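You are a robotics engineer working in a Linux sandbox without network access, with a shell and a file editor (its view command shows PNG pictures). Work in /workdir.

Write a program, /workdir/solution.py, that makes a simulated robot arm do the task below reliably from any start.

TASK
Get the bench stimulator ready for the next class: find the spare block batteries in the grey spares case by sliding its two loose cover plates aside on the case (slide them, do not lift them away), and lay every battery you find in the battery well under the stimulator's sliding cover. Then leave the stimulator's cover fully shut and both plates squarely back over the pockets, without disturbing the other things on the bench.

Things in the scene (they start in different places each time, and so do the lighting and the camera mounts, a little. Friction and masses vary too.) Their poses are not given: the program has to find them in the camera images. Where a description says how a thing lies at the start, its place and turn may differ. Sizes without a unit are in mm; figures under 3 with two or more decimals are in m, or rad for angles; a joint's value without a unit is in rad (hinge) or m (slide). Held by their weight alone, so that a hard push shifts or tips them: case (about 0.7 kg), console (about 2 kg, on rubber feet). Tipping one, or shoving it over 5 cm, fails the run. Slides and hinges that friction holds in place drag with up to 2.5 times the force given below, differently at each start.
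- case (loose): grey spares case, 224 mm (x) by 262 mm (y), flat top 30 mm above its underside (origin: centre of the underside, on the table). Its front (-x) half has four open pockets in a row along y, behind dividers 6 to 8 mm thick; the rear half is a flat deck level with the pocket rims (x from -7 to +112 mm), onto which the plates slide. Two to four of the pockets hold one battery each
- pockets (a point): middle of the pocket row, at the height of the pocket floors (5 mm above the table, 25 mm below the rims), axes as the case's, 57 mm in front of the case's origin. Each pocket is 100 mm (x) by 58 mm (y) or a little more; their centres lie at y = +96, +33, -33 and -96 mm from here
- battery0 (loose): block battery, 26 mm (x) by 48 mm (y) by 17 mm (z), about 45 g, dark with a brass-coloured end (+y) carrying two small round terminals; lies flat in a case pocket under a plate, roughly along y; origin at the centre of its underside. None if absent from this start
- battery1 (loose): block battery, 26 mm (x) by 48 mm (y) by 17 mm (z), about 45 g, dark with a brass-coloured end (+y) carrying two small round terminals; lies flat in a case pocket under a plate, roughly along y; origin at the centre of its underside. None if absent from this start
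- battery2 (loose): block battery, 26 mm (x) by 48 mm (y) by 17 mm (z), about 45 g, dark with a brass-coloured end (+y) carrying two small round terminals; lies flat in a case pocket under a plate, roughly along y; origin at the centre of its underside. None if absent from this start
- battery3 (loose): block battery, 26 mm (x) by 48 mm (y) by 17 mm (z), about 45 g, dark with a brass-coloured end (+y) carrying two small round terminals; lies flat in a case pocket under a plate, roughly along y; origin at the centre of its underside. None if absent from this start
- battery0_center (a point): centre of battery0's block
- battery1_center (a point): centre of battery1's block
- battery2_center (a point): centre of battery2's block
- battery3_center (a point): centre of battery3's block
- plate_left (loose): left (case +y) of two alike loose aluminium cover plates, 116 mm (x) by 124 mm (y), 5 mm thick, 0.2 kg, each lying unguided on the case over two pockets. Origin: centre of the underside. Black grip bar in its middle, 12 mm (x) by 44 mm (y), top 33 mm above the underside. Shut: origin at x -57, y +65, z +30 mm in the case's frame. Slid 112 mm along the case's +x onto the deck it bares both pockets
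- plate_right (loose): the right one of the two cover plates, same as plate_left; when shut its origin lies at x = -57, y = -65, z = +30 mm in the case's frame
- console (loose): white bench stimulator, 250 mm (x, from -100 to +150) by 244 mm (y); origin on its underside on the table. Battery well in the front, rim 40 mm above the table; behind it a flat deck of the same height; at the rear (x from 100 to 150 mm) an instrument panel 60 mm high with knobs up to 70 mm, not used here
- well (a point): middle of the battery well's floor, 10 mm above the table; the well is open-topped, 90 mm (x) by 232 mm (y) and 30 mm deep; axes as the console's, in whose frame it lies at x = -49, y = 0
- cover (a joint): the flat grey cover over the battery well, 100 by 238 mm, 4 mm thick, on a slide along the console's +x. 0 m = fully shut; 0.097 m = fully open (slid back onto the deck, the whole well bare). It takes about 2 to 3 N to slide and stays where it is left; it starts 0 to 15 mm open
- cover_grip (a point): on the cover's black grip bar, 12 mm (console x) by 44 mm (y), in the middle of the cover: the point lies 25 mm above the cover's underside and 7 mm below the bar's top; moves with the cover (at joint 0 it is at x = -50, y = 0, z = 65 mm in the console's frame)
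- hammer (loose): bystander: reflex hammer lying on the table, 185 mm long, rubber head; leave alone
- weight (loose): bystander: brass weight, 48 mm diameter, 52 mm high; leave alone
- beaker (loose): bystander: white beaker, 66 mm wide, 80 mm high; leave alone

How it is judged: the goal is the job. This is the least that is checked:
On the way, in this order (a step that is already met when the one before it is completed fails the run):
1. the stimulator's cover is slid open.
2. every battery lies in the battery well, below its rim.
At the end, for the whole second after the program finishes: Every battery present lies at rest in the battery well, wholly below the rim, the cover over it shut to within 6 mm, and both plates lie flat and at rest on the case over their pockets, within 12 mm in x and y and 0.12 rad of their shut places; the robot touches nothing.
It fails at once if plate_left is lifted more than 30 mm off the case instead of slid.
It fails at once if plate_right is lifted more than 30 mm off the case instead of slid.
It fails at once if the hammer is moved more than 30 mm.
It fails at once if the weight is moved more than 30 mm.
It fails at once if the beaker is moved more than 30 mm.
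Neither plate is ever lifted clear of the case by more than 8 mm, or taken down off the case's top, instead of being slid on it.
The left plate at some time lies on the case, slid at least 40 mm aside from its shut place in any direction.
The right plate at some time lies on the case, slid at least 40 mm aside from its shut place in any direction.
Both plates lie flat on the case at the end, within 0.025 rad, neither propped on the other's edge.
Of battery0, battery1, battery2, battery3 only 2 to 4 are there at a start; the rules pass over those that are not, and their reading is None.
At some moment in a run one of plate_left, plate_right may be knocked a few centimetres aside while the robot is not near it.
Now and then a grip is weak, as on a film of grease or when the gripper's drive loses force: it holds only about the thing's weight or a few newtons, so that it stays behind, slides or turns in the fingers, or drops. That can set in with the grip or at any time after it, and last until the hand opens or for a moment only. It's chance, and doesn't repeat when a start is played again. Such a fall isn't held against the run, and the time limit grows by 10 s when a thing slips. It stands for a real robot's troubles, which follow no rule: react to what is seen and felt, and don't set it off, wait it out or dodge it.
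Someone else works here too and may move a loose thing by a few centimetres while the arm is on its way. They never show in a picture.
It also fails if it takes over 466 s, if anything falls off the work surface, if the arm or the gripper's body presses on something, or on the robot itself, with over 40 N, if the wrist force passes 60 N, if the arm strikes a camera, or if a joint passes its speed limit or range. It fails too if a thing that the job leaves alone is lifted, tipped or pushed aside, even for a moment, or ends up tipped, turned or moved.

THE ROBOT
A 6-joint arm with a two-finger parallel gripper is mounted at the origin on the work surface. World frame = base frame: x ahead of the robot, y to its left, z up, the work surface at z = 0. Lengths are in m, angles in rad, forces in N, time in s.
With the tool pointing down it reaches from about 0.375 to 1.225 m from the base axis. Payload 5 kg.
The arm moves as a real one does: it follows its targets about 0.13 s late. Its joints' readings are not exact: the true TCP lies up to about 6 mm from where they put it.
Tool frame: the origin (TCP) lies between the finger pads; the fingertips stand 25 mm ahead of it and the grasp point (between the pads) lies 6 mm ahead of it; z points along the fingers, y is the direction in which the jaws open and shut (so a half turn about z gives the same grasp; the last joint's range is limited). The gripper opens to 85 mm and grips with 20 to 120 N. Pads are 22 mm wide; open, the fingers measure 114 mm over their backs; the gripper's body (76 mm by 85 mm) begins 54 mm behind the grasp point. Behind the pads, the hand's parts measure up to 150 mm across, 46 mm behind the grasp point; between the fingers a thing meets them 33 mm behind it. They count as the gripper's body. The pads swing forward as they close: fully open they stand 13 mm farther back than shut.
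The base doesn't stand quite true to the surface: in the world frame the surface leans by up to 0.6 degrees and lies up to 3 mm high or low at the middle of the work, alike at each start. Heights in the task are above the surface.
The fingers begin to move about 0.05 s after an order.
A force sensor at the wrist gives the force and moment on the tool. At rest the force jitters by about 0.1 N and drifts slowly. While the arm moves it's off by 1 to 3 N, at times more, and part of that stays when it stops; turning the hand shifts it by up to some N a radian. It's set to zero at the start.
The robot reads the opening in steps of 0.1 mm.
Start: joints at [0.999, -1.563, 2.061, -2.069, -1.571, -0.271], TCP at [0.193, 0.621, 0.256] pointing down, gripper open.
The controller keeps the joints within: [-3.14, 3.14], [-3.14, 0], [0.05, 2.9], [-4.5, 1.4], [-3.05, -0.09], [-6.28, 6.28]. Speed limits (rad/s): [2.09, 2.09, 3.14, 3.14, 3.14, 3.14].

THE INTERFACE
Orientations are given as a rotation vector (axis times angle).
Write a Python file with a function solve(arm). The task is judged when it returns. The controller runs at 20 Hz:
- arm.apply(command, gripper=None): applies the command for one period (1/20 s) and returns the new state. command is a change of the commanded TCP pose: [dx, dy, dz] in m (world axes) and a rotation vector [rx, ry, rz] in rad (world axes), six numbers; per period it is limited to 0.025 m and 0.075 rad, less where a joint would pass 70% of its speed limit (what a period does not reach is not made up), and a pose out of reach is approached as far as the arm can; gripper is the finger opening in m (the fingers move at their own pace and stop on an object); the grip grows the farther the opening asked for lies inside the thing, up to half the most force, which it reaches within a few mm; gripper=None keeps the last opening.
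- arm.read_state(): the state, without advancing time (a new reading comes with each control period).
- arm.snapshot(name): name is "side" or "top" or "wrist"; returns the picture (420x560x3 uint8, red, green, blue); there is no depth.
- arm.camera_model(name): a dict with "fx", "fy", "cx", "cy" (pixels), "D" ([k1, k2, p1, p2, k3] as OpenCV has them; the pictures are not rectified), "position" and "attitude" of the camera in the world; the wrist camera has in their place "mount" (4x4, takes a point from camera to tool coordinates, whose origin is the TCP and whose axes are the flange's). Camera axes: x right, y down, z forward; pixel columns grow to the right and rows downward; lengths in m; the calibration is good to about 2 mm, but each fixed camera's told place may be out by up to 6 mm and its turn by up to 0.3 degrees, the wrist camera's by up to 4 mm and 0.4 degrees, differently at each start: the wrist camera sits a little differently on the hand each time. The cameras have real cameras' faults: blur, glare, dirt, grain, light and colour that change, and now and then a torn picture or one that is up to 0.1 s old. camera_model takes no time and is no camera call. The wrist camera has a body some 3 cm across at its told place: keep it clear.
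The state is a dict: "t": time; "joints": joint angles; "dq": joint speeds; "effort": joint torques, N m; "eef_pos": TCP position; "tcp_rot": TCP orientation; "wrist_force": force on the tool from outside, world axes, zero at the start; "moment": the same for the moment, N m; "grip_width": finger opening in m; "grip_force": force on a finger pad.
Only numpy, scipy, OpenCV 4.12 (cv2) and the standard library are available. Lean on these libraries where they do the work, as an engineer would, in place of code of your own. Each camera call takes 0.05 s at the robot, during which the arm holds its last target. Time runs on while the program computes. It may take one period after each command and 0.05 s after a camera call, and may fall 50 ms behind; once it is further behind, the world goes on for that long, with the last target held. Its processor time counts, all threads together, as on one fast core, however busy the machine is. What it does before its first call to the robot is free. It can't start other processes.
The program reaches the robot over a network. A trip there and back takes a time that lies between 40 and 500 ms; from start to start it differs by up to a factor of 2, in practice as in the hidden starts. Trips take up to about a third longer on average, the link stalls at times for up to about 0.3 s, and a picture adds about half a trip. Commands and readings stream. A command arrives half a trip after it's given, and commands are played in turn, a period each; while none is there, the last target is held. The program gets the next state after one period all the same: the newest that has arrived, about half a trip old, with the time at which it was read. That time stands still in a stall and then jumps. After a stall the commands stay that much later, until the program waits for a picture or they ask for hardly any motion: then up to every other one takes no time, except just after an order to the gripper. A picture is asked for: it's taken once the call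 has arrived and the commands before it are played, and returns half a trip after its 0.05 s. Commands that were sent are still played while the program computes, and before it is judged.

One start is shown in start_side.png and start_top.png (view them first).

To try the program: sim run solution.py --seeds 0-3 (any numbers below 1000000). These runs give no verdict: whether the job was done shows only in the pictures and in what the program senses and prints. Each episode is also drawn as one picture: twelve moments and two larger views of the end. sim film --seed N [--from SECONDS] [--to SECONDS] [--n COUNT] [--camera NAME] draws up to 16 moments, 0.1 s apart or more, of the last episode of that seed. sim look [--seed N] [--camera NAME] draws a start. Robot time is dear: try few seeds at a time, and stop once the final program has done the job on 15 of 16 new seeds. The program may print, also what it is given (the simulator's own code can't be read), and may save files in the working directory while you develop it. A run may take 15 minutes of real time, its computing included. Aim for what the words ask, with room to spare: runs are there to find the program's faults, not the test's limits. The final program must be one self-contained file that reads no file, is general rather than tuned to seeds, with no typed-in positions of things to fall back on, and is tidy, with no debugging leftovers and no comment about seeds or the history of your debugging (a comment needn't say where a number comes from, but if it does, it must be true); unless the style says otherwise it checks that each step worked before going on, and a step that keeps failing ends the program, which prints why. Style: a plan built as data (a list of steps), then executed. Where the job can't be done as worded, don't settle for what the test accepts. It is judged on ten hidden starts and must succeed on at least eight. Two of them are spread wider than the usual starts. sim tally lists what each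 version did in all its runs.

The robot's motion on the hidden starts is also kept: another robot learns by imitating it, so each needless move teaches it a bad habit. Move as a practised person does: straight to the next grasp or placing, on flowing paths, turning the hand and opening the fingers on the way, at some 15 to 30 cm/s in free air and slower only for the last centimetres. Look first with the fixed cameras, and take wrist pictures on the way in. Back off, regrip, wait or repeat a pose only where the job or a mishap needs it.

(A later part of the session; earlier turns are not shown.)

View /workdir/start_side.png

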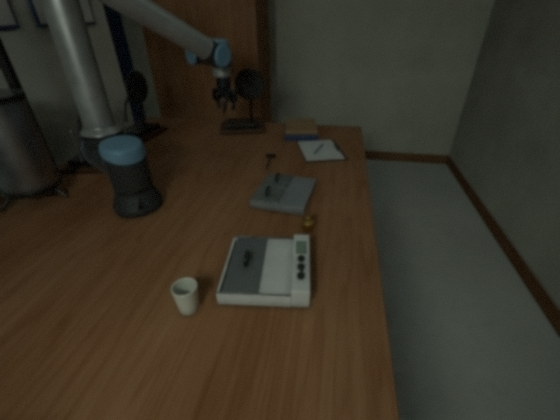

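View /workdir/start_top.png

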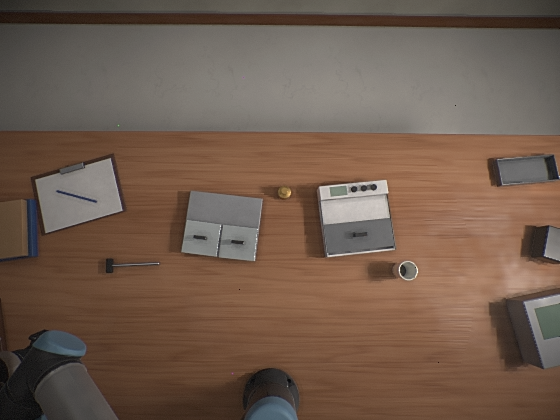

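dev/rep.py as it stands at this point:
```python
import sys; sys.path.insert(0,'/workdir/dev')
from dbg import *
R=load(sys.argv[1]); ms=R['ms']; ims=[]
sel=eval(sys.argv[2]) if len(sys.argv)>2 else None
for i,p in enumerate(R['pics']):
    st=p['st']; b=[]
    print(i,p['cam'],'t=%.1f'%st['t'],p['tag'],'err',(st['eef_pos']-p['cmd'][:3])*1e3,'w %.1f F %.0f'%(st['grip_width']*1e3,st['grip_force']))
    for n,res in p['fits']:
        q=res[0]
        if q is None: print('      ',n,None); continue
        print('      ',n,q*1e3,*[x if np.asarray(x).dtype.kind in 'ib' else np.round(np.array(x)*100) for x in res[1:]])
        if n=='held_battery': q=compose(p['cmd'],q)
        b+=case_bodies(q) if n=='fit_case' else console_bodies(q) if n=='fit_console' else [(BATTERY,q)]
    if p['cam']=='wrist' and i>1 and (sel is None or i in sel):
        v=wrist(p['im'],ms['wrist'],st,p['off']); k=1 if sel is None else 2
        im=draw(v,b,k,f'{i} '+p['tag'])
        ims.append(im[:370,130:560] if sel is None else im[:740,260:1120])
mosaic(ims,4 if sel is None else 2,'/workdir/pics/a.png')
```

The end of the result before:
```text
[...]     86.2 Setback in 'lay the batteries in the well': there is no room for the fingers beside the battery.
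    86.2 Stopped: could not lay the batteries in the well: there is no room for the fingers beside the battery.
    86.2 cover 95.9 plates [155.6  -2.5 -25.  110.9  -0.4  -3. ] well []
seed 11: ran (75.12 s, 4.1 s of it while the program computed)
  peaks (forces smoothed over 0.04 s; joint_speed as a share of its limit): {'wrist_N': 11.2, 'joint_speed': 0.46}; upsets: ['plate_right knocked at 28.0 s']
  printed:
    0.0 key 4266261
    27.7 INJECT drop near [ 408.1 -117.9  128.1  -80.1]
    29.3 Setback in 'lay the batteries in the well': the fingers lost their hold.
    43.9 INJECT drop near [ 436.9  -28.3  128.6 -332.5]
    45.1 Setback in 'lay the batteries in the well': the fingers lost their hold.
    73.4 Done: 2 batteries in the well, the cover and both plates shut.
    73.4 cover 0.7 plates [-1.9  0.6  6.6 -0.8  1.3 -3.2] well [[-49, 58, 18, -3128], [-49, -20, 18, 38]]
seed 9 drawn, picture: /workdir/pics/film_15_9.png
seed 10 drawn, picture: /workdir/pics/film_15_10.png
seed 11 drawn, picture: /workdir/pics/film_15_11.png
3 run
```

```bash
cd /workdir; python3 dev/rep.py 4564713 "[5,6,7,8,9,10,11,12]" | sed -n '8,75p'; cp pics/a.png pics/b.png; python3 dev/rep.py 4300323 | grep -v "fit_c"
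```

View /workdir/pics/b.png

View /workdir/pics/a.png

```text
       fit_console [ 561.6 -252.1    3.8  104.4   95.9] [100.  93.] [103  57]
4 wrist t=12.3 slide the left plate aside err [-0. -0. -0.] w 36.0 F 0
       fit_case [ 641.9  188.8    7.6 -107.2  -52.3   66.     5.3  -53.7  -64.4   -9.8] [100.  89. 100.] [90 79 16]
5 wrist t=17.3 slide the right plate aside err [0. 0. 0.] w 36.0 F 0
       fit_case [ 641.4  186.1    7.1 -105.6   95.5   62.8  -18.1  -53.3  -64.9   -7.8] [90. 71. 95.] [96 45 79]
       battery_at [ 595.6  223.3   20.5 -103.6    0.    -0. ] 52.0 89.0
6 wrist t=21.9 lay the batteries in the well err [0. 0. 0.] w 44.1 F 0
       fit_case [ 641.   186.6    6.9 -105.    98.7   62.6  -26.6   53.9  -65.5    0.3] [88. 96. 93.] [142  83  81]
       battery_at [ 595.3  223.9   20.4 -103.7   -0.    -0. ] 53.0 79.0
       battery_at [ 577.5  158.    20.4 -184.7   -0.     0. ] 53.0 79.0
       battery_at [579.7  95.   20.4 118.9   0.   -0. ] 45.0 68.0
7 wrist t=23.5 lay the batteries in the well err [-0. -0.  0.] w 44.1 F 0
       fit_case [ 641.7  186.7    6.1 -104.5   98.6   62.5  -25.    53.9  -65.4   -3. ] [90. 90. 95.] [121  61  77]
       battery_at [ 596.8  223.9   19.6 -107.7   -0.    -0. ] 53.0 91.0
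       battery_at [ 578.3  158.1   19.6 -176.8   -0.    -0. ] 52.0 80.0
       battery_at [579.2  95.2  19.6  47.6   0.1  -0. ] 51.0 87.0
8 wrist t=28.8 lay the batteries in the well err [-0. -0. -0.] w 44.1 F 0
       fallen_battery [  532.8   102.2    54.9 -3152.4  -536.3    -2.9] 36.0 62.0
       fallen_battery [  716.    -24.3    19.4 -2292.5   -85.5  -644.6] 21.0 56.0
       fallen_battery [  734.3   -20.1    28.6 -3165.   1570.8    -0. ] 21.0 36.0
       fallen_battery [ 694.7  -14.3   28.5 2096.1 1570.8    0. ] 21.0 35.0
9 wrist t=32.0 lay the batteries in the well err [-0. -0.  0.] w 44.1 F 0
       fallen_battery [  537.9   102.7    24.2 -3145.1    -0.   1570.7] 49.0 80.0
       fallen_battery [ 729.1  -21.    28.6 -408.8 1570.8   -0. ] 24.0 59.0
       fallen_battery [709.9 -31.4  13.1 337.4   0.   -0. ] 21.0 26.0
       fallen_battery [ 691.8   48.1   49.6 2957.8    0.     0. ] 19.0 29.0
       fallen_battery [ 722.7  -51.5   17.5 -705.     0.  1570.8] 25.0 20.0
       fallen_battery [  570.9    88.6    48.3 -3225.4   412.4   -60.5] 29.0 62.0
10 wrist t=37.4 lay the batteries in the well err [-0.  0. -0.] w 44.1 F 0
       fallen_battery [  532.    108.5    44.6 -3137.8     0.      0. ] 43.0 62.0
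       fallen_battery [733.7 -13.5  13.1 956.3  -0.    0. ] 26.0 46.0
       fallen_battery [ 761.9  -65.4   17.5  176.5   -0.  1570.8] 26.0 71.0
       fallen_battery [ 728.2  -51.2   17.5 -710.1    0.  1570.8] 25.0 40.0
11 wrist t=43.0 lay the batteries in the well err [ 0.1  0.  -0. ] w 44.1 F 0
       fallen_battery None
       fallen_battery [  734.7   -18.8    13.1 -2634.     -0.     -0. ] 23.0 56.0
       fallen_battery [ 714.    -2.7   20.1 2244.1  129.8 -736.6] 23.0 57.0
       fallen_battery [  717.     23.7    13.  -3211.2    -0.     -0. ] 26.0 48.0
12 wrist t=47.1 lay the batteries in the well err [-0. -0. -0.] w 44.1 F 0
       fallen_battery [ 684.1   75.2   77.6 2983.8    0.    -0. ] 27.0 36.0
       fallen_battery [  541.8   110.1    45.8 -3130.6   511.3   -97.2] 40.0 57.0
13 wrist t=50.5 lay the batteries in the well err [-0.  0.  0.] w 44.1 F 0
       fallen_battery [  538.1   101.9    24.1 -3160.6     0.   1570.8] 47.0 71.0
       fallen_battery [727.1  -8.   24.  894.5 506.4  25.4] 22.0 62.0
14 wrist t=53.4 lay the batteries in the well err [0. 0. 0.] w 44.1 F 0
       fallen_battery [  537.9   102.1    24.2 -3154.8    -0.   1570.7] 48.0 71.0
       fallen_battery [ 768.2  -72.7   17.5   11.6   -0.  1570.8] 22.0 42.0
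       fallen_battery [ 715.2   -2.5   13.  1890.6    0.     0. ] 21.0 35.0
       fallen_battery [ 690.2   50.9   49.6 2987.6    0.    -0. ] 17.0 29.0
15 wrist t=57.2 lay the batteries in the well err [-0.  0.  0.] w 44.1 F 0
       fallen_battery [  537.9   102.3    24.2 -3156.3    -0.   1570.7] 48.0 71.0
       fallen_battery [ 772.1  -73.1   17.5  185.1    0.  1570.8] 25.0 53.0
       fallen_battery [ 716.    -3.1   13.  1903.4    0.     0. ] 22.0 38.0
       fallen_battery None
16 wrist t=61.0 lay the batteries in the well err [-0.  0.  0.] w 44.1 F 0
       fallen_battery [  537.9   102.2    24.2 -3156.6    -0.   1570.6] 49.0 71.0
       fallen_battery [ 728.6  -21.4   28.5 -599.9 1570.8    0. ] 26.0 58.0
       fallen_battery [ 715.5   -2.9   13.  1918.6    0.    -0. ] 22.0 38.0
       fallen_battery None
17 wrist t=65.0 lay the batteries in the well err [-0.  0.  0.] w 44.1 F 0
       fallen_battery [  537.9   102.1    24.2 -3156.8    -0.   1570.7] 49.0 71.0
       fallen_battery [ 729.3  -21.8   28.5 -602.5 1570.8    0. ] 26.0 61.0
       fallen_battery [ 715.3   -2.9   13.  1920.7    0.    -0. ] 23.0 38.0
       fallen_battery [ 692.    50.1   49.6 2805.8    0.    -0. ] 19.0 24.0
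18 wrist t=68.5 lay the batteries in the well err [-0.  0. -0.] w 44.1 F 0
       fallen_battery [  537.8   102.2    24.2 -3155.9    -0.   1570.6] 48.0 70.0
       fallen_battery [ 772.   -73.2   17.5  186.1   -0.  1570.8] 25.0 50.0
       fallen_battery [ 715.5   -3.2   13.  1910.6    0.    -0. ] 21.0 38.0
0 top t=0.5 find the case and the stimulator err [0. 0. 0.] w 85.4 F 0
1 wrist t=1.3 find the case and the stimulator err [0. 0. 0.] w 85.4 F 0
2 wrist t=4.4 open the cover err [ 0.  0. -0.] w 36.0 F 0
3 wrist t=7.6 open the cover err [0. 0. 0.] w 36.0 F 0
4 wrist t=10.9 slide the left plate aside err [0. 0. 0.] w 36.0 F 0
5 wrist t=16.1 slide the right plate aside err [0. 0. 0.] w 36.0 F 0
       battery_at [ 555.  -265.3   18.1  232.2   -0.    -0.1] 45.0 73.0
6 wrist t=20.9 lay the batteries in the well err [ 0. -0.  0.] w 44.1 F 0
       battery_at [ 551.1 -395.8   17.8   78.2    0.     0. ] 39.0 75.0
       battery_at [ 562.8 -331.8   17.8  261.1   -0.     0. ] 43.0 75.0
       battery_at [ 555.  -264.9   17.8  229.5   -0.     0. ] 51.0 93.0
       battery_at [ 548.  -203.9   17.8   -9.5   -0.     0. ] 55.0 89.0
7 wrist t=22.5 lay the batteries in the well err [ 0.  0. -0.] w 44.1 F 0
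       battery_at [ 551.1 -396.    17.6   50.     0.     0. ] 33.0 74.0
       battery_at [ 563.3 -332.    17.6  259.    -0.     0. ] 33.0 61.0
       battery_at [ 548.4 -204.3   17.7   -2.9   -0.    -0. ] 41.0 66.0
       battery_at [ 555.4 -265.2   17.6  226.8   -0.     0. ] 48.0 82.0
8 wrist t=27.1 lay the batteries in the well err [ 0.  0. -0.] w 44.1 F 0
       fallen_battery [ 562.8 -332.2   17.6  259.9   -0.     0. ] 45.0 79.0
9 wrist t=29.3 lay the batteries in the well err [ 0.  0. -0.] w 44.1 F 0
       fallen_battery [ 562.8 -333.9   28.3  211.8 -647.9  -83.6] 44.0 73.0
10 wrist t=35.5 lay the batteries in the well err [-0. -0. -0.] w 22.8 F 59
       held_battery [   0.     0.   -19.   -50.5 -647.9  -83.6] False
11 wrist t=38.6 lay the batteries in the well err [ 0.  0. -0.] w 44.1 F 0
       fallen_battery [410.3 335.1  25.9 134.1   0.    0. ] 47.0 86.0
       fallen_battery [  650.    359.7    14.3 -1444.9     0.      0. ] 29.0 81.0
12 wrist t=43.1 lay the batteries in the well err [ 0.  0. -0.] w 12.0 F 0
13 wrist t=44.4 lay the batteries in the well err [0. 0. 0.] w 44.1 F 0
       fallen_battery [441.9 329.5  25.9 236.1  -0.    0. ] 49.0 80.0
       fallen_battery [  460.1   161.6    55.9 -2878.2    -0.      0.1] 27.0 43.0
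       fallen_battery [  21.1 -126.4   18.8 -760.7    0.  1570.8] 32.0 61.0
14 wrist t=50.0 lay the batteries in the well err [-0.  0. -0.] w 44.1 F 0
       battery_at [ 556.  -265.8   17.8  243.9    0.    -0. ] 43.0 78.0
       battery_at [ 549.2 -205.3   17.8   -5.2    0.     0. ] 42.0 75.0
15 wrist t=55.1 lay the batteries in the well err [-0.  0. -0.] w 24.5 F 59
       battery_at [441.7 329.7  25.9 258.8  -0.1   0. ] 47.0 87.0
       held_battery [  0.   0. -19.  -0.   0.   0.] False
16 wrist t=60.1 lay the batteries in the well err [-0.  0. -0.] w 44.1 F 0
       battery_at [ 557.9 -397.4   17.8  418.3    0.    -0. ] 41.0 59.0
       battery_at [ 555.7 -266.8   17.8  250.6    0.    -0. ] 32.0 60.0
17 wrist t=61.9 slide the right plate aside err [-0.  0. -0.] w 36.0 F 0
       battery_at [ 555.3 -265.8   18.1  231.4   -0.    -0. ] 45.0 73.0
       battery_at [ 552.4 -396.6   18.1  110.9    0.1    0. ] 39.0 78.0
18 wrist t=66.3 lay the batteries in the well err [ 0.  0. -0.] w 44.1 F 0
       battery_at [ 551.  -396.1   18.7   83.4   -0.    -0. ] 41.0 75.0
       battery_at [ 554.3 -265.5   18.7  223.7   -0.     0. ] 34.0 81.0
19 wrist t=71.7 lay the batteries in the well err [ 0. -0. -0.] w 12.0 F 0
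       battery_at [423.8 176.   25.8 443.3   0.   -0. ] 31.0 93.0
       battery_at [418.8 272.5  25.8 110.2   0.    0. ] 61.0 84.0
       battery_at [441.7 329.7  25.8 265.2  -0.1  -0. ] 41.0 73.0
20 wrist t=73.3 lay the batteries in the well err [ 0.  0. -0.] w 44.1 F 0
       fallen_battery [  754.9     2.1    30.3  -703.9 -1570.8     0. ] 25.0 53.0
       fallen_battery [ 419.6  178.1   30.3  577.4   -0.  1570.9] 33.0 66.0
       fallen_battery [  488.1   157.6    55.8 -3008.1     0.      0. ] 25.0 46.0
21 wrist t=77.1 lay the batteries in the well err [ 0.  0. -0.] w 44.1 F 0
       fallen_battery [ 420.7  179.2   30.3  550.3    0.  1570.7] 41.0 61.0
       fallen_battery [  421.3   152.3    61.8 -2867.3    -0.      0. ] 22.0 31.0
22 wrist t=82.1 lay the batteries in the well err [-0.  0. -0.] w 15.6 F 59
       battery_at [442.  329.5  25.8 270.9   0.   -0. ] 47.0 73.0
       battery_at [418.8 272.2  25.8 127.5  -0.1   0. ] 51.0 88.0
       held_battery [  -0.     7.   -19.3    0.     0.  1570.7] False
23 wrist t=85.1 lay the batteries in the well err [0. 0. 0.] w 44.1 F 0
       fallen_battery [ 424.8  219.1   30.2  146.2    0.  1570.6] 52.0 91.0
       fallen_battery [ 414.2  109.9   61.8 -159.1    0.     0. ] 26.0 50.0
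24 wrist t=90.3 lay the batteries in the well err [ 0.  0. -0.] w 12.0 F 0
       battery_at [429.4 217.2  25.8 143.9   0.    0. ] 35.0 65.0
       battery_at [418.9 272.   25.8 110.    0.    0. ] 59.0 91.0
       battery_at [441.8 329.2  25.8 271.6  -0.1   0. ] 41.0 73.0
25 wrist t=91.9 lay the batteries in the well err [ 0.  0. -0.] w 44.1 F 0
       fallen_battery [ 424.4  219.1   30.3  126.3    0.  1570.7] 57.0 80.0
       fallen_battery [  756.1     2.     30.3  2443.2 -1570.8     0. ] 26.0 53.0
       fallen_battery [  486.3   161.1    66.6 -2997.6   441.1     0.9] 27.0 59.0
26 wrist t=96.7 lay the batteries in the well err [-0.  0. -0.] w 44.1 F 0
       battery_at [ 555.2 -265.5   17.7  240.7   -0.    -0. ] 30.0 56.0
       fallen_battery [ 555.4 -268.    27.4  195.4 -695.1  -30.3] 33.0 63.0
27 wrist t=101.9 lay the batteries in the well err [-0.  0. -0.] w 24.5 F 59
       battery_at [ 424.5  219.6   30.   136.9    0.1 1570.7] 56.0 80.0
       battery_at [418.5 273.1  25.6 128.5   0.    0. ] 44.0 80.0
       held_battery [  0.   0. -19.  -0.  -0.  -0.] False
28 wrist t=105.1 shut the cover err [-0.  0. -0.] w 36.0 F 0
       battery_at [431.1 167.9  25.4 117.6   0.   -0. ] 38.0 65.0
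       battery_at [ 424.1  219.    29.9  182.7    0.  1570.8] 43.0 65.0
       battery_at [418.3 272.1  25.4 128.5   0.   -0. ] 48.0 95.0
       battery_at [440.8 329.2  25.4 272.1   0.    0. ] 46.0 86.0
29 wrist t=108.7 shut the cover err [ 0.  0. -0.] w 36.0 F 0
30 wrist t=112.2 slide the left plate back err [-0.  0. -0.] w 36.0 F 0
31 wrist t=117.5 slide the right plate back err [-0.  0. -0.] w 36.0 F 0
32 wrist t=122.0 check the plates err [ 0.  0. -0.] w 36.0 F 0
```

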